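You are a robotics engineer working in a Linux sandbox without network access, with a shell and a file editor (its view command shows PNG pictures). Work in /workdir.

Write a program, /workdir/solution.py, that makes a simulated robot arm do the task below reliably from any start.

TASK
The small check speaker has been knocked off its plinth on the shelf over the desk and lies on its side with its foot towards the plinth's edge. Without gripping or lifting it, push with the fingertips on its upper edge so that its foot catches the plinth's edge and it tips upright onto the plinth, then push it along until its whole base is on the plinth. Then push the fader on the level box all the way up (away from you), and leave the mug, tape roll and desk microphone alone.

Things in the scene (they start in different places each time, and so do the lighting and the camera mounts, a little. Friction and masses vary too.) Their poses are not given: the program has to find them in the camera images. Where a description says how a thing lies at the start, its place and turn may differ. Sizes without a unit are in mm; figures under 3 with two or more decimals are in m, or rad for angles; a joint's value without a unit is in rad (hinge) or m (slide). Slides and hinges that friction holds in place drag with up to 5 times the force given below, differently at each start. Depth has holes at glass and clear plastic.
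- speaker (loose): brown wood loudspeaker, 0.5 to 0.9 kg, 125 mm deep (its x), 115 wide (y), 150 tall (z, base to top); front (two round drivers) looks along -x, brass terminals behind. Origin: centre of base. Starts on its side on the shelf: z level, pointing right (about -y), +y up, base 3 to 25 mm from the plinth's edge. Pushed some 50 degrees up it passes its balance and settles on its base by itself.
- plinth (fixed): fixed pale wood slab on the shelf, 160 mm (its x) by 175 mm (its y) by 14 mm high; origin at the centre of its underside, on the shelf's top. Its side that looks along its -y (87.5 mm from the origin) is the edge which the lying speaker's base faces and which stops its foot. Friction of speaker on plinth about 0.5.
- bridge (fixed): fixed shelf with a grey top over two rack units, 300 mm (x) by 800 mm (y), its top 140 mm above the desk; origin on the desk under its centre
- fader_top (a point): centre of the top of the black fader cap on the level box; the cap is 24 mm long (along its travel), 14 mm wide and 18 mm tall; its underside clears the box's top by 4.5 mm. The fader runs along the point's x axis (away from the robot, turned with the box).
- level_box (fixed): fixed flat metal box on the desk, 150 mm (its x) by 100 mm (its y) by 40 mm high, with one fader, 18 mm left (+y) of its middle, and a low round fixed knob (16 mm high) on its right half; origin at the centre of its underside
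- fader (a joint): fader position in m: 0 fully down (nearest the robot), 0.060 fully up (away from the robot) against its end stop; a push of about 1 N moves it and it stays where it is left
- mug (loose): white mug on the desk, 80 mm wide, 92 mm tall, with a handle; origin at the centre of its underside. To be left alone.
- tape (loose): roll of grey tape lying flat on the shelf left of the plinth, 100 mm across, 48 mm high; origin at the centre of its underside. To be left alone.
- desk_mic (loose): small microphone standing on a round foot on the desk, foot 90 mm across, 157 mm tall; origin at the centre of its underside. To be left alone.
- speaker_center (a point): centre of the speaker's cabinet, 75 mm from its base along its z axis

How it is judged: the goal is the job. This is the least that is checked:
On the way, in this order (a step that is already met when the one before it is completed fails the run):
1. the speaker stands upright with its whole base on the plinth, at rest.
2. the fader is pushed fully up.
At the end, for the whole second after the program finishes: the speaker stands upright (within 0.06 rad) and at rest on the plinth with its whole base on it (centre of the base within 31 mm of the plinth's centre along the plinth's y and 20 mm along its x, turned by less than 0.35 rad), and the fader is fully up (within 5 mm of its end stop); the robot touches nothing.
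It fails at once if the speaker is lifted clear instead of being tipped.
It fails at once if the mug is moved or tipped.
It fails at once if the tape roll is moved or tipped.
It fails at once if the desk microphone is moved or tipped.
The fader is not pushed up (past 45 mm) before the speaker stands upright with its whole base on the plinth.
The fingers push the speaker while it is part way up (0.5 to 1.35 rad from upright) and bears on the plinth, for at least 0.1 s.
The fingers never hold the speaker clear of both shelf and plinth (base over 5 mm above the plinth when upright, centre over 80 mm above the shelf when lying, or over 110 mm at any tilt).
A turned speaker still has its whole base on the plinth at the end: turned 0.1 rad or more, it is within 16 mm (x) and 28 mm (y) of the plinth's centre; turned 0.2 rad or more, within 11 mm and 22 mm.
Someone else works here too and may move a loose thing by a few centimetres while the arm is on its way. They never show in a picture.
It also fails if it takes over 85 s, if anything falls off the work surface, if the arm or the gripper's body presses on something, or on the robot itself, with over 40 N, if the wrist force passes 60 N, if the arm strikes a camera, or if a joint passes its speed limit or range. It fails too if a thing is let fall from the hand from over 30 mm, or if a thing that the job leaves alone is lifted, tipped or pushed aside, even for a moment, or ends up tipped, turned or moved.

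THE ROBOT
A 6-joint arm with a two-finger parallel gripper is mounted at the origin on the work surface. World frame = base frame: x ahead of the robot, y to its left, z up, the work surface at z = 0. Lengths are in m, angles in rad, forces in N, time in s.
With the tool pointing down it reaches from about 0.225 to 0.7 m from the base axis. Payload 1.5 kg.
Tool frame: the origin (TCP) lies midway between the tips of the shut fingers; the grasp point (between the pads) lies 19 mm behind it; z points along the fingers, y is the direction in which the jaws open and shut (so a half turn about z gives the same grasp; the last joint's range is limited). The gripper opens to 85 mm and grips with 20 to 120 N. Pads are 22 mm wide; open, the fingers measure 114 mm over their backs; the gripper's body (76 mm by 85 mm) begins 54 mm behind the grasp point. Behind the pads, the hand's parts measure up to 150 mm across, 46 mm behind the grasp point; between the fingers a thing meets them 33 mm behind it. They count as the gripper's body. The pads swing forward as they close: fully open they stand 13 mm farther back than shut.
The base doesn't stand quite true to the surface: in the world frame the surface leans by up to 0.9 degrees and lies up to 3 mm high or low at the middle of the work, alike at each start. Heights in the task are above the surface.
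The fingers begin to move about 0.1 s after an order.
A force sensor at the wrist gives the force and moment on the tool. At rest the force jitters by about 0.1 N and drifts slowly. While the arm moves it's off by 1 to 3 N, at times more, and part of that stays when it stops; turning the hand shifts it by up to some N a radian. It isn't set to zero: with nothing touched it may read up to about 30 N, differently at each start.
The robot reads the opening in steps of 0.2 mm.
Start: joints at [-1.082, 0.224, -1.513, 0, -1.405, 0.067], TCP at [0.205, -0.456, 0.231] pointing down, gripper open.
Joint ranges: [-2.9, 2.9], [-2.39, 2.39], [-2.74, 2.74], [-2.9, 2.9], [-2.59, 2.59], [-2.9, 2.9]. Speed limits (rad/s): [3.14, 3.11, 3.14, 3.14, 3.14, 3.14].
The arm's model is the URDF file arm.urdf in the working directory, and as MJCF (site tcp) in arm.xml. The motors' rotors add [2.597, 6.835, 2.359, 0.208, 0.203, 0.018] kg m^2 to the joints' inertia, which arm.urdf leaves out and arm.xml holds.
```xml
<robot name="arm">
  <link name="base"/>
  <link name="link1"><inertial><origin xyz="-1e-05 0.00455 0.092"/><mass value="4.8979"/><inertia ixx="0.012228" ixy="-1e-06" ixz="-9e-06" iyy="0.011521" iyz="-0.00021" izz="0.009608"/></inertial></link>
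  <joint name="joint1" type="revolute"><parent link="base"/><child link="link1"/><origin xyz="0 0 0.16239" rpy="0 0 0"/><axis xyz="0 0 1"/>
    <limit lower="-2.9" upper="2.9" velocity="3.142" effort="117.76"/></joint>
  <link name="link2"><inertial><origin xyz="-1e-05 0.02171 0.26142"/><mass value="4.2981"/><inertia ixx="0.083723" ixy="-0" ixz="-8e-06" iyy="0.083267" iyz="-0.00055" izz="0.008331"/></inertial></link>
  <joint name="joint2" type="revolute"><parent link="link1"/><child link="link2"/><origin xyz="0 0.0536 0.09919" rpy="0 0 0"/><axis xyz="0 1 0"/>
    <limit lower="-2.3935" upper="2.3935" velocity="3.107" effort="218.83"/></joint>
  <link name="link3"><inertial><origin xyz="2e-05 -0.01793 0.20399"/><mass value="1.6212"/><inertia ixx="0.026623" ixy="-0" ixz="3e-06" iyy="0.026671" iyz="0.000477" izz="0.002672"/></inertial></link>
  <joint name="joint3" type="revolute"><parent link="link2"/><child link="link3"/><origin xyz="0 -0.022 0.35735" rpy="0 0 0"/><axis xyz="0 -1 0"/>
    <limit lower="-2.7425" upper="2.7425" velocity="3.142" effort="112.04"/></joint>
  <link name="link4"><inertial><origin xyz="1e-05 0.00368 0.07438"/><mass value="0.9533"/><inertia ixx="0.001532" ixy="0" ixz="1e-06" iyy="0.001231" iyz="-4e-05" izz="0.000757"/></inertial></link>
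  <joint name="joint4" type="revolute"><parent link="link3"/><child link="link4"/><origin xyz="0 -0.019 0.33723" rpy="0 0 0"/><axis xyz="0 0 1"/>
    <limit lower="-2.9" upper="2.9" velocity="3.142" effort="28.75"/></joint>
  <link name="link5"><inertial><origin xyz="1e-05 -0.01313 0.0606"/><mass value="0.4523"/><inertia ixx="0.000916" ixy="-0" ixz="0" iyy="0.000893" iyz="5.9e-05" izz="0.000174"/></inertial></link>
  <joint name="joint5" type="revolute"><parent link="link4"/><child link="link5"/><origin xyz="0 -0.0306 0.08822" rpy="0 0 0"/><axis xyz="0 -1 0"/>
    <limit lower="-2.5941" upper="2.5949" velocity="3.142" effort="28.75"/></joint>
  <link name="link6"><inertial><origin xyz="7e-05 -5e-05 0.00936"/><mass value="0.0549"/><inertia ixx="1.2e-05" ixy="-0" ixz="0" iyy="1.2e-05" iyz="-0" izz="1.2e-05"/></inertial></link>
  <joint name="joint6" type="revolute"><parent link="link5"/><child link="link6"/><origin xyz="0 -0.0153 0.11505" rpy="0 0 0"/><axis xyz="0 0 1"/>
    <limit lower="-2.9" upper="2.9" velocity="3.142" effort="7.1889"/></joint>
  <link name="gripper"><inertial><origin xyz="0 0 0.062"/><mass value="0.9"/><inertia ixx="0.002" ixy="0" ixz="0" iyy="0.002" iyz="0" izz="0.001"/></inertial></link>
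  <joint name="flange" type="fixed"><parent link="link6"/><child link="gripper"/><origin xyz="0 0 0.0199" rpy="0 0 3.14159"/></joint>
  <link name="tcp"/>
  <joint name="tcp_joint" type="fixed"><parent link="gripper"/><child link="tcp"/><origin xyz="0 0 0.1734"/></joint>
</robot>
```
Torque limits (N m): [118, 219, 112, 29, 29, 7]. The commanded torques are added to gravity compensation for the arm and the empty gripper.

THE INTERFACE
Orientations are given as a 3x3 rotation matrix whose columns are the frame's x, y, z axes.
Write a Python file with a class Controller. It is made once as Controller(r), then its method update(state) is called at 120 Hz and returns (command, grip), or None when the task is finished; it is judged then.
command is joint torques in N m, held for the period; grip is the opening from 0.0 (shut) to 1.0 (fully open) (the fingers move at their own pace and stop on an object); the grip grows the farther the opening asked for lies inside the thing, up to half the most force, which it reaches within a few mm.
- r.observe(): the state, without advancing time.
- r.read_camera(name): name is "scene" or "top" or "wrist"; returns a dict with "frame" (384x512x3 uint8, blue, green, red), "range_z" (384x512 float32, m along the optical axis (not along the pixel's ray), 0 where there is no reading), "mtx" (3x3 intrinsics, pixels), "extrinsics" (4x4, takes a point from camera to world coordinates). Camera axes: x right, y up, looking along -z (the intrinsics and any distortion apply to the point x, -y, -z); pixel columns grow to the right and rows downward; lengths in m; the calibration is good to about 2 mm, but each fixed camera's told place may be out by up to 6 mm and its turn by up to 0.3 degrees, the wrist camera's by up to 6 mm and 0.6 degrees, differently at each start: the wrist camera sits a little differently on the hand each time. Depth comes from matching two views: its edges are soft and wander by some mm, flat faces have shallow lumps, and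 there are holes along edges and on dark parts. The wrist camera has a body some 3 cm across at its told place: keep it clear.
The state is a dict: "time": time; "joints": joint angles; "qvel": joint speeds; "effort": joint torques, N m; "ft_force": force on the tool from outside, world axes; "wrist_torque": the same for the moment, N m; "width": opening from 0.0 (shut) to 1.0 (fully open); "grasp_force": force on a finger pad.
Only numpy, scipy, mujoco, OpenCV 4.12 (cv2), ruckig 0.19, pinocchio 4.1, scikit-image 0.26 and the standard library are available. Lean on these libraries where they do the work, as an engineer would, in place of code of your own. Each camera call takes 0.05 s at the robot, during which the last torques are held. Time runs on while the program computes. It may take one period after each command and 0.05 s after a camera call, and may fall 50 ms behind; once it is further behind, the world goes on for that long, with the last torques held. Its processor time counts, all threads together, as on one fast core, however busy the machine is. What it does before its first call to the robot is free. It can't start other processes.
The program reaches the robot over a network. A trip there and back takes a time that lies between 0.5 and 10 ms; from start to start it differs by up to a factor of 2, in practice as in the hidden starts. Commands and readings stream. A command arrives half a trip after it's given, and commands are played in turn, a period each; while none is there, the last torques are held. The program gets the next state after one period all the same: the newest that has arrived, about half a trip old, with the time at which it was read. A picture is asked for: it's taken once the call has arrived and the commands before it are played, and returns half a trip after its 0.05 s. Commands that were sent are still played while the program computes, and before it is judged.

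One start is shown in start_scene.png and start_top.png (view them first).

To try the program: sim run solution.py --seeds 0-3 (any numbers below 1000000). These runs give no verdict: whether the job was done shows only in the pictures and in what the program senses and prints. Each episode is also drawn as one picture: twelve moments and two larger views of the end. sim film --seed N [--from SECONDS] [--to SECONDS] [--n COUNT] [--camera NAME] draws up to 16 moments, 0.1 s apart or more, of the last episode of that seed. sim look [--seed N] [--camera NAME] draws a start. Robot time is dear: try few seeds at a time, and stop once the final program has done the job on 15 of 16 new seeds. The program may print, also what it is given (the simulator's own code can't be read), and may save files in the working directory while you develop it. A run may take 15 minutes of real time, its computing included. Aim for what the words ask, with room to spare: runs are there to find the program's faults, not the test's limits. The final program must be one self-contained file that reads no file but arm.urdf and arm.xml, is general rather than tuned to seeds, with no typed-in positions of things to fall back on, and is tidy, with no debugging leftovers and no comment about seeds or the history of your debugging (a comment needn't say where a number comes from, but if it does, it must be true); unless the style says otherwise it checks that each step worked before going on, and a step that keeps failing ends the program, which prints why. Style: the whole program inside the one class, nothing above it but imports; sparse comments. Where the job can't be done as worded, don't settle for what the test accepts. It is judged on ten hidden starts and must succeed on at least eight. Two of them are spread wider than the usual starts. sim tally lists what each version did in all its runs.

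View /workdir/start_scene.png

View /workdir/start_top.png

```bash
cd /workdir; ls -la; cat arm.xml; sim --help; nproc
```

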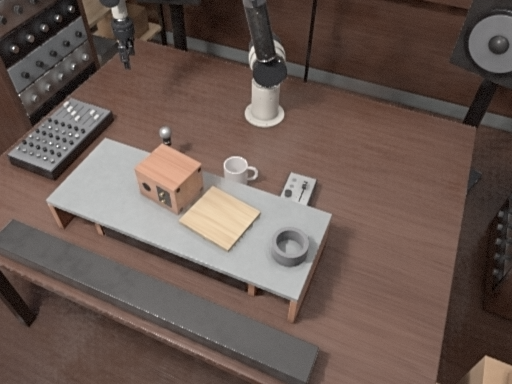

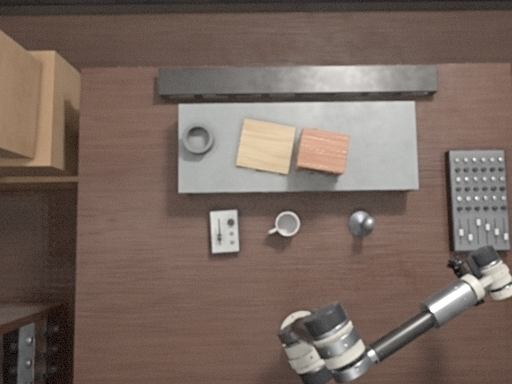

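```text
total 568
drwxr-xr-x  3 agent agent   4096 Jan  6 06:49 .
drwxr-xr-x 23 root  root    4096 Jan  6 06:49 ..
-rw-r--r--  1 agent agent   3036 Jan  1  1970 arm.urdf
-rw-r--r--  1 agent agent   2072 Jan  1  1970 arm.xml
drwxr-xr-x  2 agent agent   4096 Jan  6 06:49 pics
-rw-r--r--  1 agent agent 280125 Jan  1  1970 start_scene.png
-rw-r--r--  1 agent agent 276582 Jan  1  1970 start_top.png
<mujoco model="arm">
  <compiler angle="radian" eulerseq="XYZ"/>
  <worldbody>
    <body name="link1" pos="0 0 0.16239" euler="0 0 0">
      <joint name="joint1" axis="0 0 1" range="-2.9 2.9" armature="2.6"/>
      <inertial pos="-1e-05 0.00455 0.092" mass="4.8979" fullinertia="0.012228 0.011521 0.009608 -1e-06 -9e-06 -0.00021"/>
      <body name="link2" pos="0 0.0536 0.09919" euler="0 0 0">
        <joint name="joint2" axis="0 1 0" range="-2.3935 2.3935" armature="6.83"/>
        <inertial pos="-1e-05 0.02171 0.26142" mass="4.2981" fullinertia="0.083723 0.083267 0.008331 -0 -8e-06 -0.00055"/>
        <body name="link3" pos="0 -0.022 0.35735" euler="0 0 0">
          <joint name="joint3" axis="0 -1 0" range="-2.7425 2.7425" armature="2.36"/>
          <inertial pos="2e-05 -0.01793 0.20399" mass="1.6212" fullinertia="0.026623 0.026671 0.002672 -0 3e-06 0.000477"/>
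          <body name="link4" pos="0 -0.019 0.33723" euler="0 0 0">
            <joint name="joint4" axis="0 0 1" range="-2.9 2.9" armature="0.208"/>
            <inertial pos="1e-05 0.00368 0.07438" mass="0.9533" fullinertia="0.001532 0.001231 0.000757 0 1e-06 -4e-05"/>
            <body name="link5" pos="0 -0.0306 0.08822" euler="0 0 0">
              <joint name="joint5" axis="0 -1 0" range="-2.5941 2.5949" armature="0.203"/>
              <inertial pos="1e-05 -0.01313 0.0606" mass="0.4523" fullinertia="0.000916 0.000893 0.000174 -0 0 5.9e-05"/>
              <body name="link6" pos="0 -0.0153 0.11505" euler="0 0 0">
                <joint name="joint6" axis="0 0 1" range="-2.9 2.9" armature="0.0175"/>
                <inertial pos="7e-05 -5e-05 0.00936" mass="0.0549" fullinertia="1.2e-05 1.2e-05 1.2e-05 -0 0 -0"/>
                <body name="gripper" pos="0 0 0.0199" euler="0 0 3.14159">
                  <inertial pos="0 0 0.062" mass="0.9" diaginertia="0.002 0.002 0.001"/>
                  <site name="tcp" pos="0 0 0.1734"/>
                </body>
              </body>
            </body>
          </body>
        </body>
      </body>
    </body>
  </worldbody>
</mujoco>usage: sim [-h] {run,look,film,tally} ...

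positional arguments:
  {run,look,film,tally}

options:
  -h, --help            show this help message and exit
4
```

```bash
cd /workdir; sim run --help; sim look --help; sim film --help; sim tally --help; python3 -c "import matplotlib; print(matplotlib.__version__)"; mkdir -p dev data
cat > dev/grab.py <<'E'
import numpy as np, pickle, time, os
class Controller:
    def __init__(s,r):
        s.r=r; s.n=0
    def update(s,st):
        d={n:s.r.read_camera(n) for n in ("top","scene","wrist")}
        d['st']=st
        k=0
        while os.path.exists(f'/workdir/data/g{k}.pkl'): k+=1
        pickle.dump(d,open(f'/workdir/data/g{k}.pkl','wb'))
        print(k,st)
        return None
E
sim run dev/grab.py --seeds 0
```

```text
usage: sim run [-h] [--seeds SEEDS] [--film] program

positional arguments:
  program

options:
  -h, --help     show this help message and exit
  --seeds SEEDS
  --film
usage: sim look [-h] [--seed SEED] [--camera CAMERA]

options:
  -h, --help       show this help message and exit
  --seed SEED
  --camera CAMERA
usage: sim film [-h] [--seed SEED] [--from START] [--to STOP] [--n N]
                [--camera CAMERA]

options:
  -h, --help       show this help message and exit
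  --seed SEED
  --from START
  --to STOP
  --n N
  --camera CAMERA
usage: sim tally [-h] [program]

positional arguments:
  program

options:
  -h, --help  show this help message and exit
seed 0: ran (1.45 s)
  peaks (forces smoothed over 0.04 s; joint_speed as a share of its limit): {'wrist_N': 0.02, 'joint_speed': 0.0}
  printed:
    0 {'time': 0.0, 'joints': array([-1.08239971e+00,  2.24359168e-01, -1.51387485e+00,  1.15253198e-04,
           -1.40460159e+00,  6.65942094e-02]), 'qvel': array([ 3.16605313e-04, -1.82807995e-04, -6.39977532e-04, -2.64619792e-04,
           -5.20682348e-04, -2.03337614e-05]), 'effort': array([-4.98193276e-02, -1.81640095e+01,  1.27060059e+01, -5.89121283e-01,
            6.53375376e-03,  1.47844424e-03]), 'ft_force': array([  9.27356474,  18.10839723, -30.34971958]), 'wrist_torque': array([ 0.57535424, -0.02815224,  0.16041301]), 'grasp_force': 0.0, 'width': 1.0012295081967213}
1 run
Traceback (most recent call last):
  File "<string>", line 1, in <module>
    import matplotlib; print(matplotlib.__version__)
    ^^^^^^^^^^^^^^^^^
ModuleNotFoundError: No module named 'matplotlib'
```

```bash
cd /workdir; sim run dev/grab.py --seeds 1-11 | grep -E "^seed|^    [0-9]+ " | cut -c1-60; ls data pics
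cat > dev/v.py <<'E'
import numpy as np,pickle,cv2
np.set_printoptions(precision=4,suppress=True)
ims=[]
for k in range(12):
    d=pickle.load(open(f'data/g{k}.pkl','rb'))
    ims.append(d['top']['frame'][50:300,130:450])
    if k<2:
        for n in ('top','scene','wrist'): print(n,d[n]['mtx'],d[n]['extrinsics'],d[n].keys())
cv2.imwrite('pics/a.png',np.vstack([np.hstack(ims[i:i+4]) for i in (0,4,8)]))
d=pickle.load(open(f'data/g0.pkl','rb'))
r=[]
for n in ('top','scene','wrist'):
    z=d[n]['range_z'];v=z>0;lo,hi=np.percentile(z[v],[2,80])
    c=cv2.applyColorMap(np.uint8(np.clip((z-lo)/(hi-lo),0,1)*255),cv2.COLORMAP_TURBO);c[~v]=0
    r.append(np.vstack([d[n]['frame'],c]))
cv2.imwrite('pics/b.png',np.hstack(r))
E
python3 dev/v.py
```

View /workdir/pics/a.png

View /workdir/pics/b.png

```text
seed 1: ran (1.45 s)
    3 {'time': 0.0, 'joints': array([-1.08239708e+00,  2.243
seed 2: ran (1.45 s)
    1 {'time': 0.0, 'joints': array([-1.08239354e+00,  2.243
seed 3: ran (1.45 s)
    2 {'time': 0.0, 'joints': array([-1.08239609e+00,  2.243
seed 4: ran (1.45 s)
    4 {'time': 0.0, 'joints': array([-1.08239646e+00,  2.243
seed 5: ran (1.45 s)
    6 {'time': 0.0, 'joints': array([-1.08239589e+00,  2.243
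seed 6: ran (1.45 s)
    5 {'time': 0.0, 'joints': array([-1.08239995e+00,  2.243
seed 7: ran (1.45 s)
    8 {'time': 0.0, 'joints': array([-1.08239898e+00,  2.243
seed 8: ran (1.45 s)
    7 {'time': 0.0, 'joints': array([-1.08239691e+00,  2.243
seed 9: ran (1.45 s)
    9 {'time': 0.0, 'joints': array([-1.08239375e+00,  2.243
seed 10: ran (1.45 s)
    11 {'time': 0.0, 'joints': array([-1.08239711e+00,  2.24
seed 11: ran (1.45 s)
    10 {'time': 0.0, 'joints': array([-1.08239390e+00,  2.24
data:
g0.pkl
g1.pkl
g10.pkl
g11.pkl
g2.pkl
g3.pkl
g4.pkl
g5.pkl
g6.pkl
g7.pkl
g8.pkl
g9.pkl

pics:
top [[485.0354   0.     268.0804]
 [  0.     485.0354 186.9718]
 [  0.       0.       1.    ]] [[-0.0073  0.9958 -0.0913  0.3496]
 [-1.     -0.0077 -0.0037  0.1048]
 [-0.0044  0.0913  0.9958  1.7453]
 [ 0.      0.      0.      1.    ]] dict_keys(['frame', 'range_z', 'mtx', 'extrinsics'])
scene [[455.3439   0.     248.4003]
 [  0.     455.3439 182.183 ]
 [  0.       0.       1.    ]] [[-0.4304 -0.6884  0.5838  1.3224]
 [ 0.9026 -0.3371  0.2678  0.5138]
 [ 0.0124  0.6422  0.7664  1.2338]
 [ 0.      0.      0.      1.    ]] dict_keys(['frame', 'range_z', 'mtx', 'extrinsics'])
wrist [[385.4251   0.     251.0001]
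 [  0.     385.4251 193.0114]
 [  0.       0.       1.    ]] [[-0.9123  0.3904  0.124   0.2243]
 [-0.4096 -0.8698 -0.2751 -0.5322]
 [ 0.0005 -0.3017  0.9534  0.373 ]
 [ 0.      0.      0.      1.    ]] dict_keys(['frame', 'range_z', 'mtx', 'extrinsics'])
top [[485.0354   0.     268.0804]
 [  0.     485.0354 186.9718]
 [  0.       0.       1.    ]] [[ 0.0146  0.9953 -0.0959  0.3435]
 [-0.9998  0.0158  0.0121  0.1322]
 [ 0.0135  0.0957  0.9953  1.7718]
 [ 0.      0.      0.      1.    ]] dict_keys(['frame', 'range_z', 'mtx', 'extrinsics'])
scene [[455.3439   0.     248.4003]
 [  0.     455.3439 182.183 ]
 [  0.       0.       1.    ]] [[-0.4238 -0.6921  0.5842  1.3417]
 [ 0.9057 -0.317   0.2814  0.5201]
 [-0.0095  0.6484  0.7612  1.2196]
 [ 0.      0.      0.      1.    ]] dict_keys(['frame', 'range_z', 'mtx', 'extrinsics'])
wrist [[385.4251   0.     251.0001]
 [  0.     385.4251 193.0114]
 [  0.       0.       1.    ]] [[-0.9123  0.3904  0.124   0.2243]
 [-0.4096 -0.8698 -0.2751 -0.5322]
 [ 0.0005 -0.3017  0.9534  0.373 ]
 [ 0.      0.      0.      1.    ]] dict_keys(['frame', 'range_z', 'mtx', 'extrinsics'])
```

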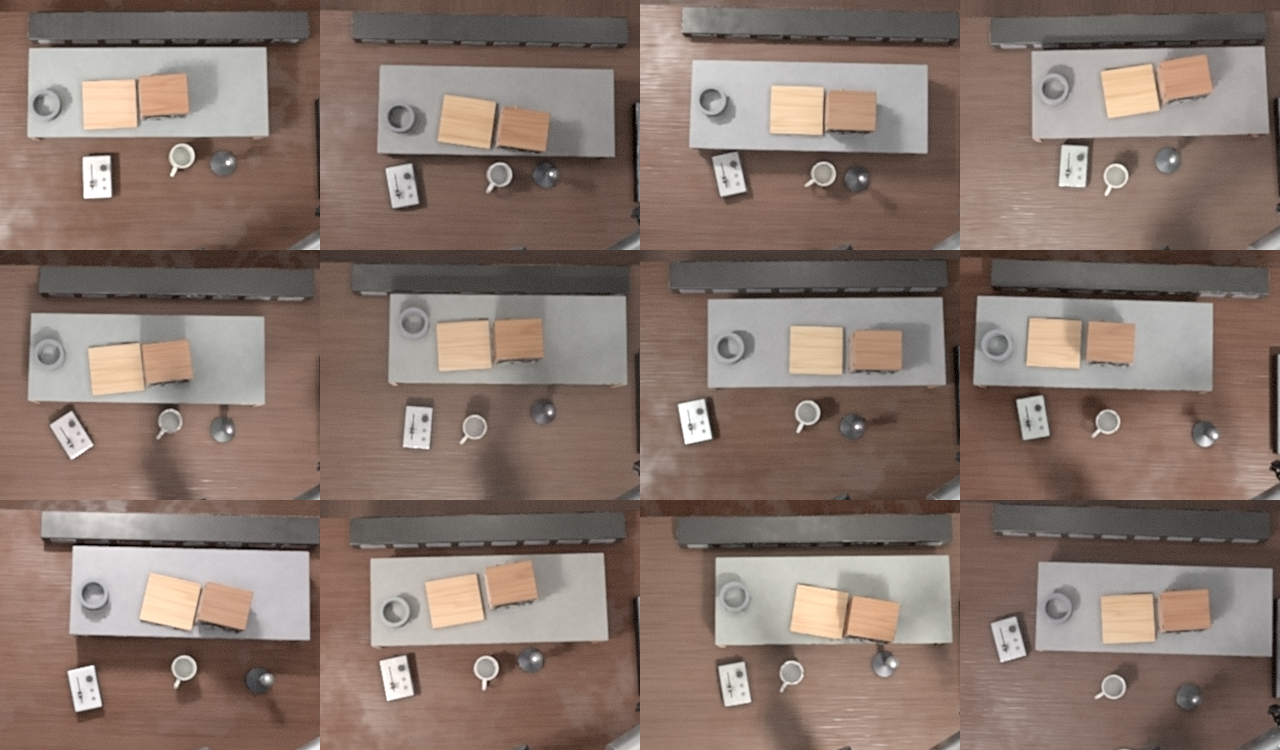

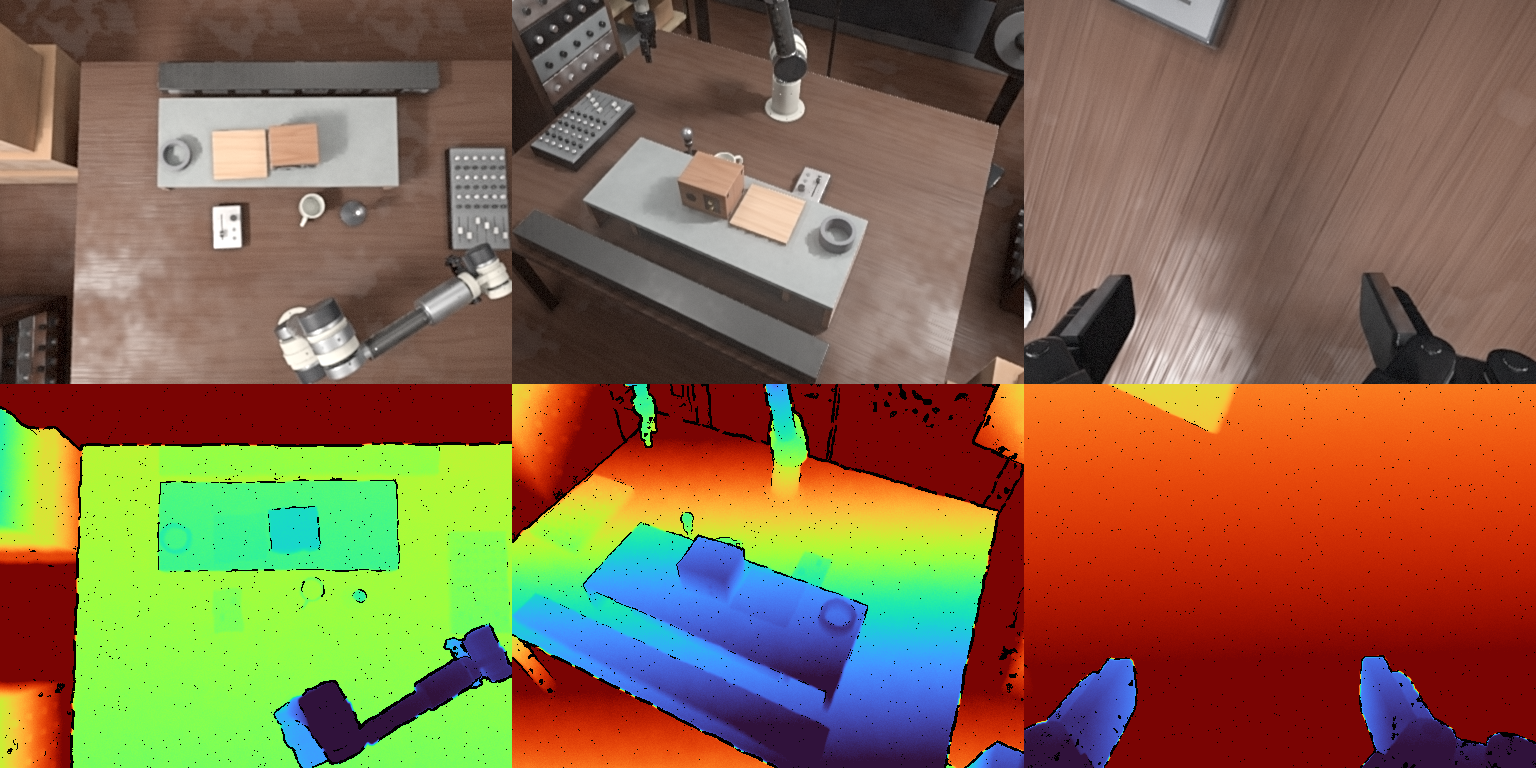

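```bash
cd /workdir; cat > dev/u.py <<'E'
import numpy as np,pickle,cv2,mujoco
np.set_printoptions(precision=4,suppress=True,linewidth=160)
def cloud(c):
    z=c['range_z'];K=c['mtx'];T=c['extrinsics']
    v,u=np.mgrid[:384,:512]
    p=np.stack([(u-K[0,2])/K[0,0]*z,-(v-K[1,2])/K[1,1]*z,-z],-1)
    return p@T[:3,:3].T+T[:3,3],z>0
m=mujoco.MjModel.from_xml_path('/workdir/arm.xml');D=mujoco.MjData(m)
def fk(q):
    D.qpos[:]=q;mujoco.mj_forward(m,D);return D.site_xpos[0].copy(),D.site_xmat[0].reshape(3,3).copy()
E
cat > dev/v.py <<'E'
from u import *
d=pickle.load(open(f'data/g0.pkl','rb'))
p,R=fk(d['st']['joints']);print(p,R)
T=d['wrist']['extrinsics'];print(R.T@(T[:3,3]-p),R.T@T[:3,:3])
ims=[]
for k in (0,1):
  d=pickle.load(open(f'data/g{k}.pkl','rb'));row=[]
  for n in ('top','scene'):
    P,v=cloud(d[n])
    c=cv2.applyColorMap(np.uint8(np.clip((P[...,2]+.02)/.3,0,1)*255),cv2.COLORMAP_TURBO);c[~v]=0
    row.append(cv2.resize(c[60:310,90:440],None,fx=2,fy=2,interpolation=0))
    if n=='top':
        print(P[160,200:330:3,2]); print(P[160,200:330:3,1]);print(P[80:260:4,240,0]);print(P[80:260:4,240,2])
  ims.append(np.hstack(row))
cv2.imwrite('pics/a.png',np.vstack(ims))
for k in range(12):
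  d=pickle.load(open(f'data/g{k}.pkl','rb'));P,v=cloud(d['top'])
  s=P[v&(abs(P[...,2]-.255)<.015)&(P[...,0]>.35)&(P[...,0]<.9)&(abs(P[...,1])<.5)]
  p,R=fk(d['st']['joints']);T=d['wrist']['extrinsics']
  Q,v=cloud(d['wrist']);Q=(Q-p)@R; f=Q[v&(d['wrist']['range_z']<.2)&(Q[...,2]>-.04)]
  print(k,s.mean(0),len(s),R.T@(T[:3,3]-p),[np.percentile(f[f[:,1]*sg>0],[2,98],axis=0).T.ravel() for sg in (1,-1)])
E
PYTHONPATH=dev python3 dev/v.py
```

View /workdir/pics/a.png

```text
Traceback (most recent call last):
  File "/workdir/dev/v.py", line 1, in <module>
    from u import *
  File "/workdir/dev/u.py", line 1, in <module>
    import numpy as np,pickle,cv2,mujoco
ModuleNotFoundError: No module named 'cv2'
```

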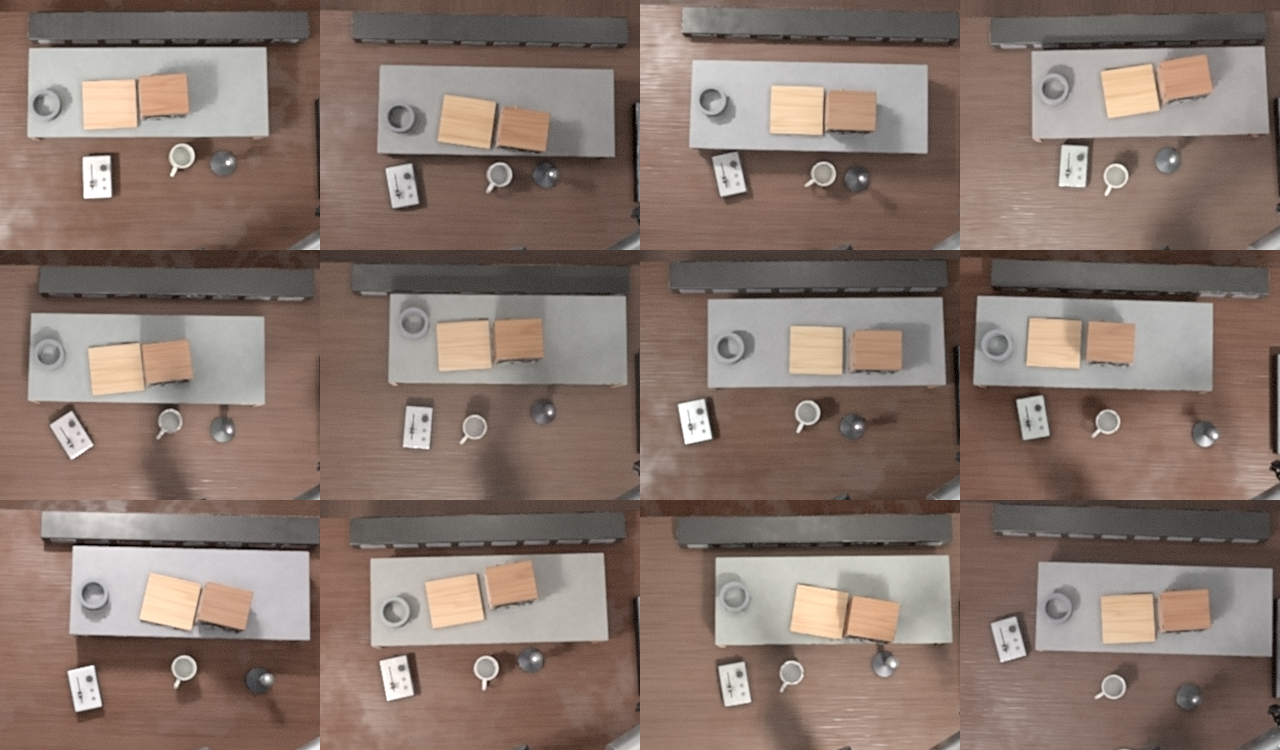

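```bash
cd /workdir; python3 dev/v.py
```

View /workdir/pics/a.png

```text
[ 0.2046 -0.4559  0.2307] [[ 0.4094 -0.9124 -0.0005]
 [-0.9124 -0.4094  0.0012]
 [-0.0012 -0.     -1.    ]]
[ 0.0774  0.0133 -0.1423] [[ 0.0002  0.9538  0.3005]
 [ 1.     -0.0001 -0.0006]
 [-0.0005  0.3005 -0.9538]]
[0.142  0.146  0.1396 0.1431 0.1402 0.1549 0.1564 0.1637 0.1629 0.1651 0.1573 0.1648 0.1694 0.1566 0.1499 0.1528 0.1557 0.164  0.1685 0.1621 0.1594 0.1678
 0.1653 0.1439 0.2483 0.2553 0.264  0.2661 0.2607 0.2632 0.257  0.2581 0.2528 0.2628 0.2602 0.2589 0.2602 0.2629 0.2581 0.252  0.1924 0.1447 0.1451 0.1421]
[ 0.3373  0.3267  0.3176  0.3071  0.2974  0.2857  0.2756  0.265   0.2552  0.2451  0.2359  0.2254  0.2152  0.2061  0.1966  0.1865  0.1764  0.1662  0.1561
  0.1465  0.1366  0.1266  0.1168  0.107   0.0975  0.0882  0.0791  0.0699  0.0605  0.0513  0.0418  0.0326  0.023   0.0143  0.0049 -0.0045 -0.0137 -0.0227
 -0.0324 -0.0423 -0.0578 -0.0728 -0.0827 -0.0931]
[0.8869 0.871  0.8569 0.8539 0.8452 0.7912 0.7767 0.7636 0.7491 0.737  0.723  0.7098 0.696  0.6796 0.6652 0.6528 0.6383 0.6253 0.6119 0.5984 0.5861 0.572
 0.5588 0.545  0.5325 0.5202 0.5069 0.506  0.4911 0.4772 0.4629 0.4471 0.4326 0.4184 0.4044 0.3905 0.3764 0.3623 0.3484 0.3345 0.3206 0.3069 0.292  0.2772
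 0.2633]
[ 0.0618  0.0662  0.0649  0.0254  0.0042  0.1453  0.1483  0.1459  0.1491  0.1429  0.1439  0.1422  0.143   0.1559  0.1608  0.1555  0.1611  0.1585  0.1591
  0.16    0.1528  0.1578  0.1569  0.1615  0.1545  0.1461  0.1452  0.0072  0.0126  0.0064  0.0049  0.0294  0.0372  0.0391  0.0373  0.0342  0.0335  0.0428
  0.0494  0.0468  0.0443  0.0498  0.0175 -0.0012  0.0042]
[0.1669 0.1501 0.1539 0.1455 0.1551 0.1461 0.1549 0.1932 0.171  0.1507 0.1457 0.1547 0.146  0.1483 0.1481 0.141  0.1416 0.1412 0.1597 0.1611 0.1572 0.1583
 0.1563 0.1537 0.1577 0.1564 0.1566 0.1577 0.1634 0.1583 0.1637 0.1593 0.1576 0.1653 0.1581 0.1518 0.1479 0.1783 0.255  0.2674 0.2618 0.2617 0.2606 0.2578]
[ 0.3412  0.3333  0.3227  0.3136  0.3025  0.2933  0.2823  0.2689  0.2609  0.2524  0.2426  0.232   0.2224  0.2121  0.202   0.1921  0.1819  0.1718  0.1612
  0.1512  0.1411  0.131   0.121   0.1108  0.1008  0.0907  0.0806  0.0705  0.0607  0.0504  0.0406  0.0302  0.02    0.0105 -0.0001 -0.0108 -0.0213 -0.0284
 -0.0302 -0.0383 -0.0484 -0.0578 -0.0674 -0.0773]
[0.8912 0.8781 0.865  0.8615 0.8519 0.8396 0.8231 0.805  0.7912 0.3435 0.7278 0.7154 0.7    0.6876 0.673  0.6588 0.6463 0.6322 0.6179 0.6044 0.5901 0.5774
 0.5626 0.5492 0.5356 0.522  0.5082 0.495  0.4813 0.468  0.4545 0.4479 0.4352 0.4205 0.4059 0.3916 0.3771 0.3435 0.3482 0.3338 0.3196 0.3051 0.291  0.2767
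 0.2621]
[ 0.0743  0.0693  0.064   0.0258  0.0071 -0.0035  0.001   0.0121  0.0072  1.7718  0.1472  0.1408  0.148   0.1411  0.1447  0.1471  0.1399  0.142   0.1451
  0.1439  0.1477  0.1415  0.1496  0.1482  0.1482  0.1484  0.1521  0.1483  0.1507  0.1493  0.1504  0.0379  0.0066  0.01    0.0114  0.0075  0.0102  1.7718
  0.0108  0.0004  0.0153  0.0082  0.0156  0.0136  0.0067]
0 [0.6178 0.0296 0.2583] 1889 [ 0.0774  0.0133 -0.1423] [array([-0.0232,  0.0089,  0.0455,  0.0715, -0.0396,  0.0059]), array([-0.0205,  0.0084, -0.06  , -0.0391, -0.0396, -0.0061])]
1 [ 0.5183 -0.092   0.2587] 1842 [ 0.0774  0.0133 -0.1423] [array([-0.023 ,  0.0073,  0.0441,  0.0691, -0.0397,  0.0001]), array([-0.0228,  0.0074, -0.0597, -0.0403, -0.0396, -0.0034])]
2 [ 0.5575 -0.0958  0.2579] 1844 [ 0.0774  0.0133 -0.1423] [array([-0.0165,  0.0122,  0.0437,  0.0664, -0.0396, -0.0079]), array([-0.0172,  0.012 , -0.0606, -0.041 , -0.0396, -0.0039])]
3 [ 0.6663 -0.1544  0.2553] 1817 [ 0.0774  0.0133 -0.1423] [array([-0.0188,  0.0098,  0.0393,  0.0603, -0.0397, -0.0055]), array([-0.019 ,  0.0095, -0.0639, -0.045 , -0.0396, -0.007 ])]
4 [0.5677 0.0359 0.2529] 1740 [ 0.0774  0.0133 -0.1423] [array([-0.0163,  0.0134,  0.0435,  0.0775, -0.0394,  0.0077]), array([-0.0153,  0.0125, -0.0578, -0.0409, -0.0395,  0.0004])]
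5 [ 0.6443 -0.0833  0.257 ] 1879 [ 0.0774  0.0133 -0.1423] [array([-0.0259,  0.012 ,  0.0453,  0.0726, -0.0397,  0.0064]), array([-0.0163,  0.0116, -0.057 , -0.0392, -0.0397, -0.0093])]
6 [ 0.5881 -0.1963  0.2541] 1822 [ 0.0774  0.0133 -0.1423] [array([-0.0131,  0.0159,  0.0448,  0.072 , -0.0395,  0.004 ]), array([-0.0131,  0.0159, -0.061 , -0.0397, -0.0395,  0.0042])]
7 [0.6251 0.0694 0.2589] 1782 [ 0.0774  0.0133 -0.1423] [array([-0.0236,  0.0103,  0.0413,  0.0663, -0.0396, -0.0024]), array([-0.0221,  0.0106, -0.0619, -0.0434, -0.0396, -0.0048])]
8 [ 0.5864 -0.1366  0.2556] 1847 [ 0.0774  0.0133 -0.1423] [array([-0.0173,  0.0119,  0.0418,  0.0676, -0.0397,  0.0012]), array([-0.0157,  0.0112, -0.0609, -0.043 , -0.0396, -0.0058])]
9 [ 0.6598 -0.0556  0.2559] 1777 [ 0.0774  0.0133 -0.1423] [array([-0.0173,  0.012 ,  0.0458,  0.0671, -0.0395,  0.0006]), array([-0.0186,  0.0117, -0.0562, -0.0388, -0.0397, -0.0036])]
10 [ 0.5368 -0.1691  0.2529] 1797 [ 0.0774  0.0133 -0.1423] [array([-0.0232,  0.0073,  0.0448,  0.0681, -0.0396,  0.0008]), array([-0.0219,  0.007 , -0.0575, -0.0396, -0.0396, -0.0032])]
11 [ 0.5601 -0.1645  0.2479] 1691 [ 0.0774  0.0133 -0.1423] [array([-0.0244,  0.0084,  0.0399,  0.0665, -0.0395,  0.006 ]), array([-0.0177,  0.0081, -0.0618, -0.0449, -0.0395, -0.004 ])]
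```

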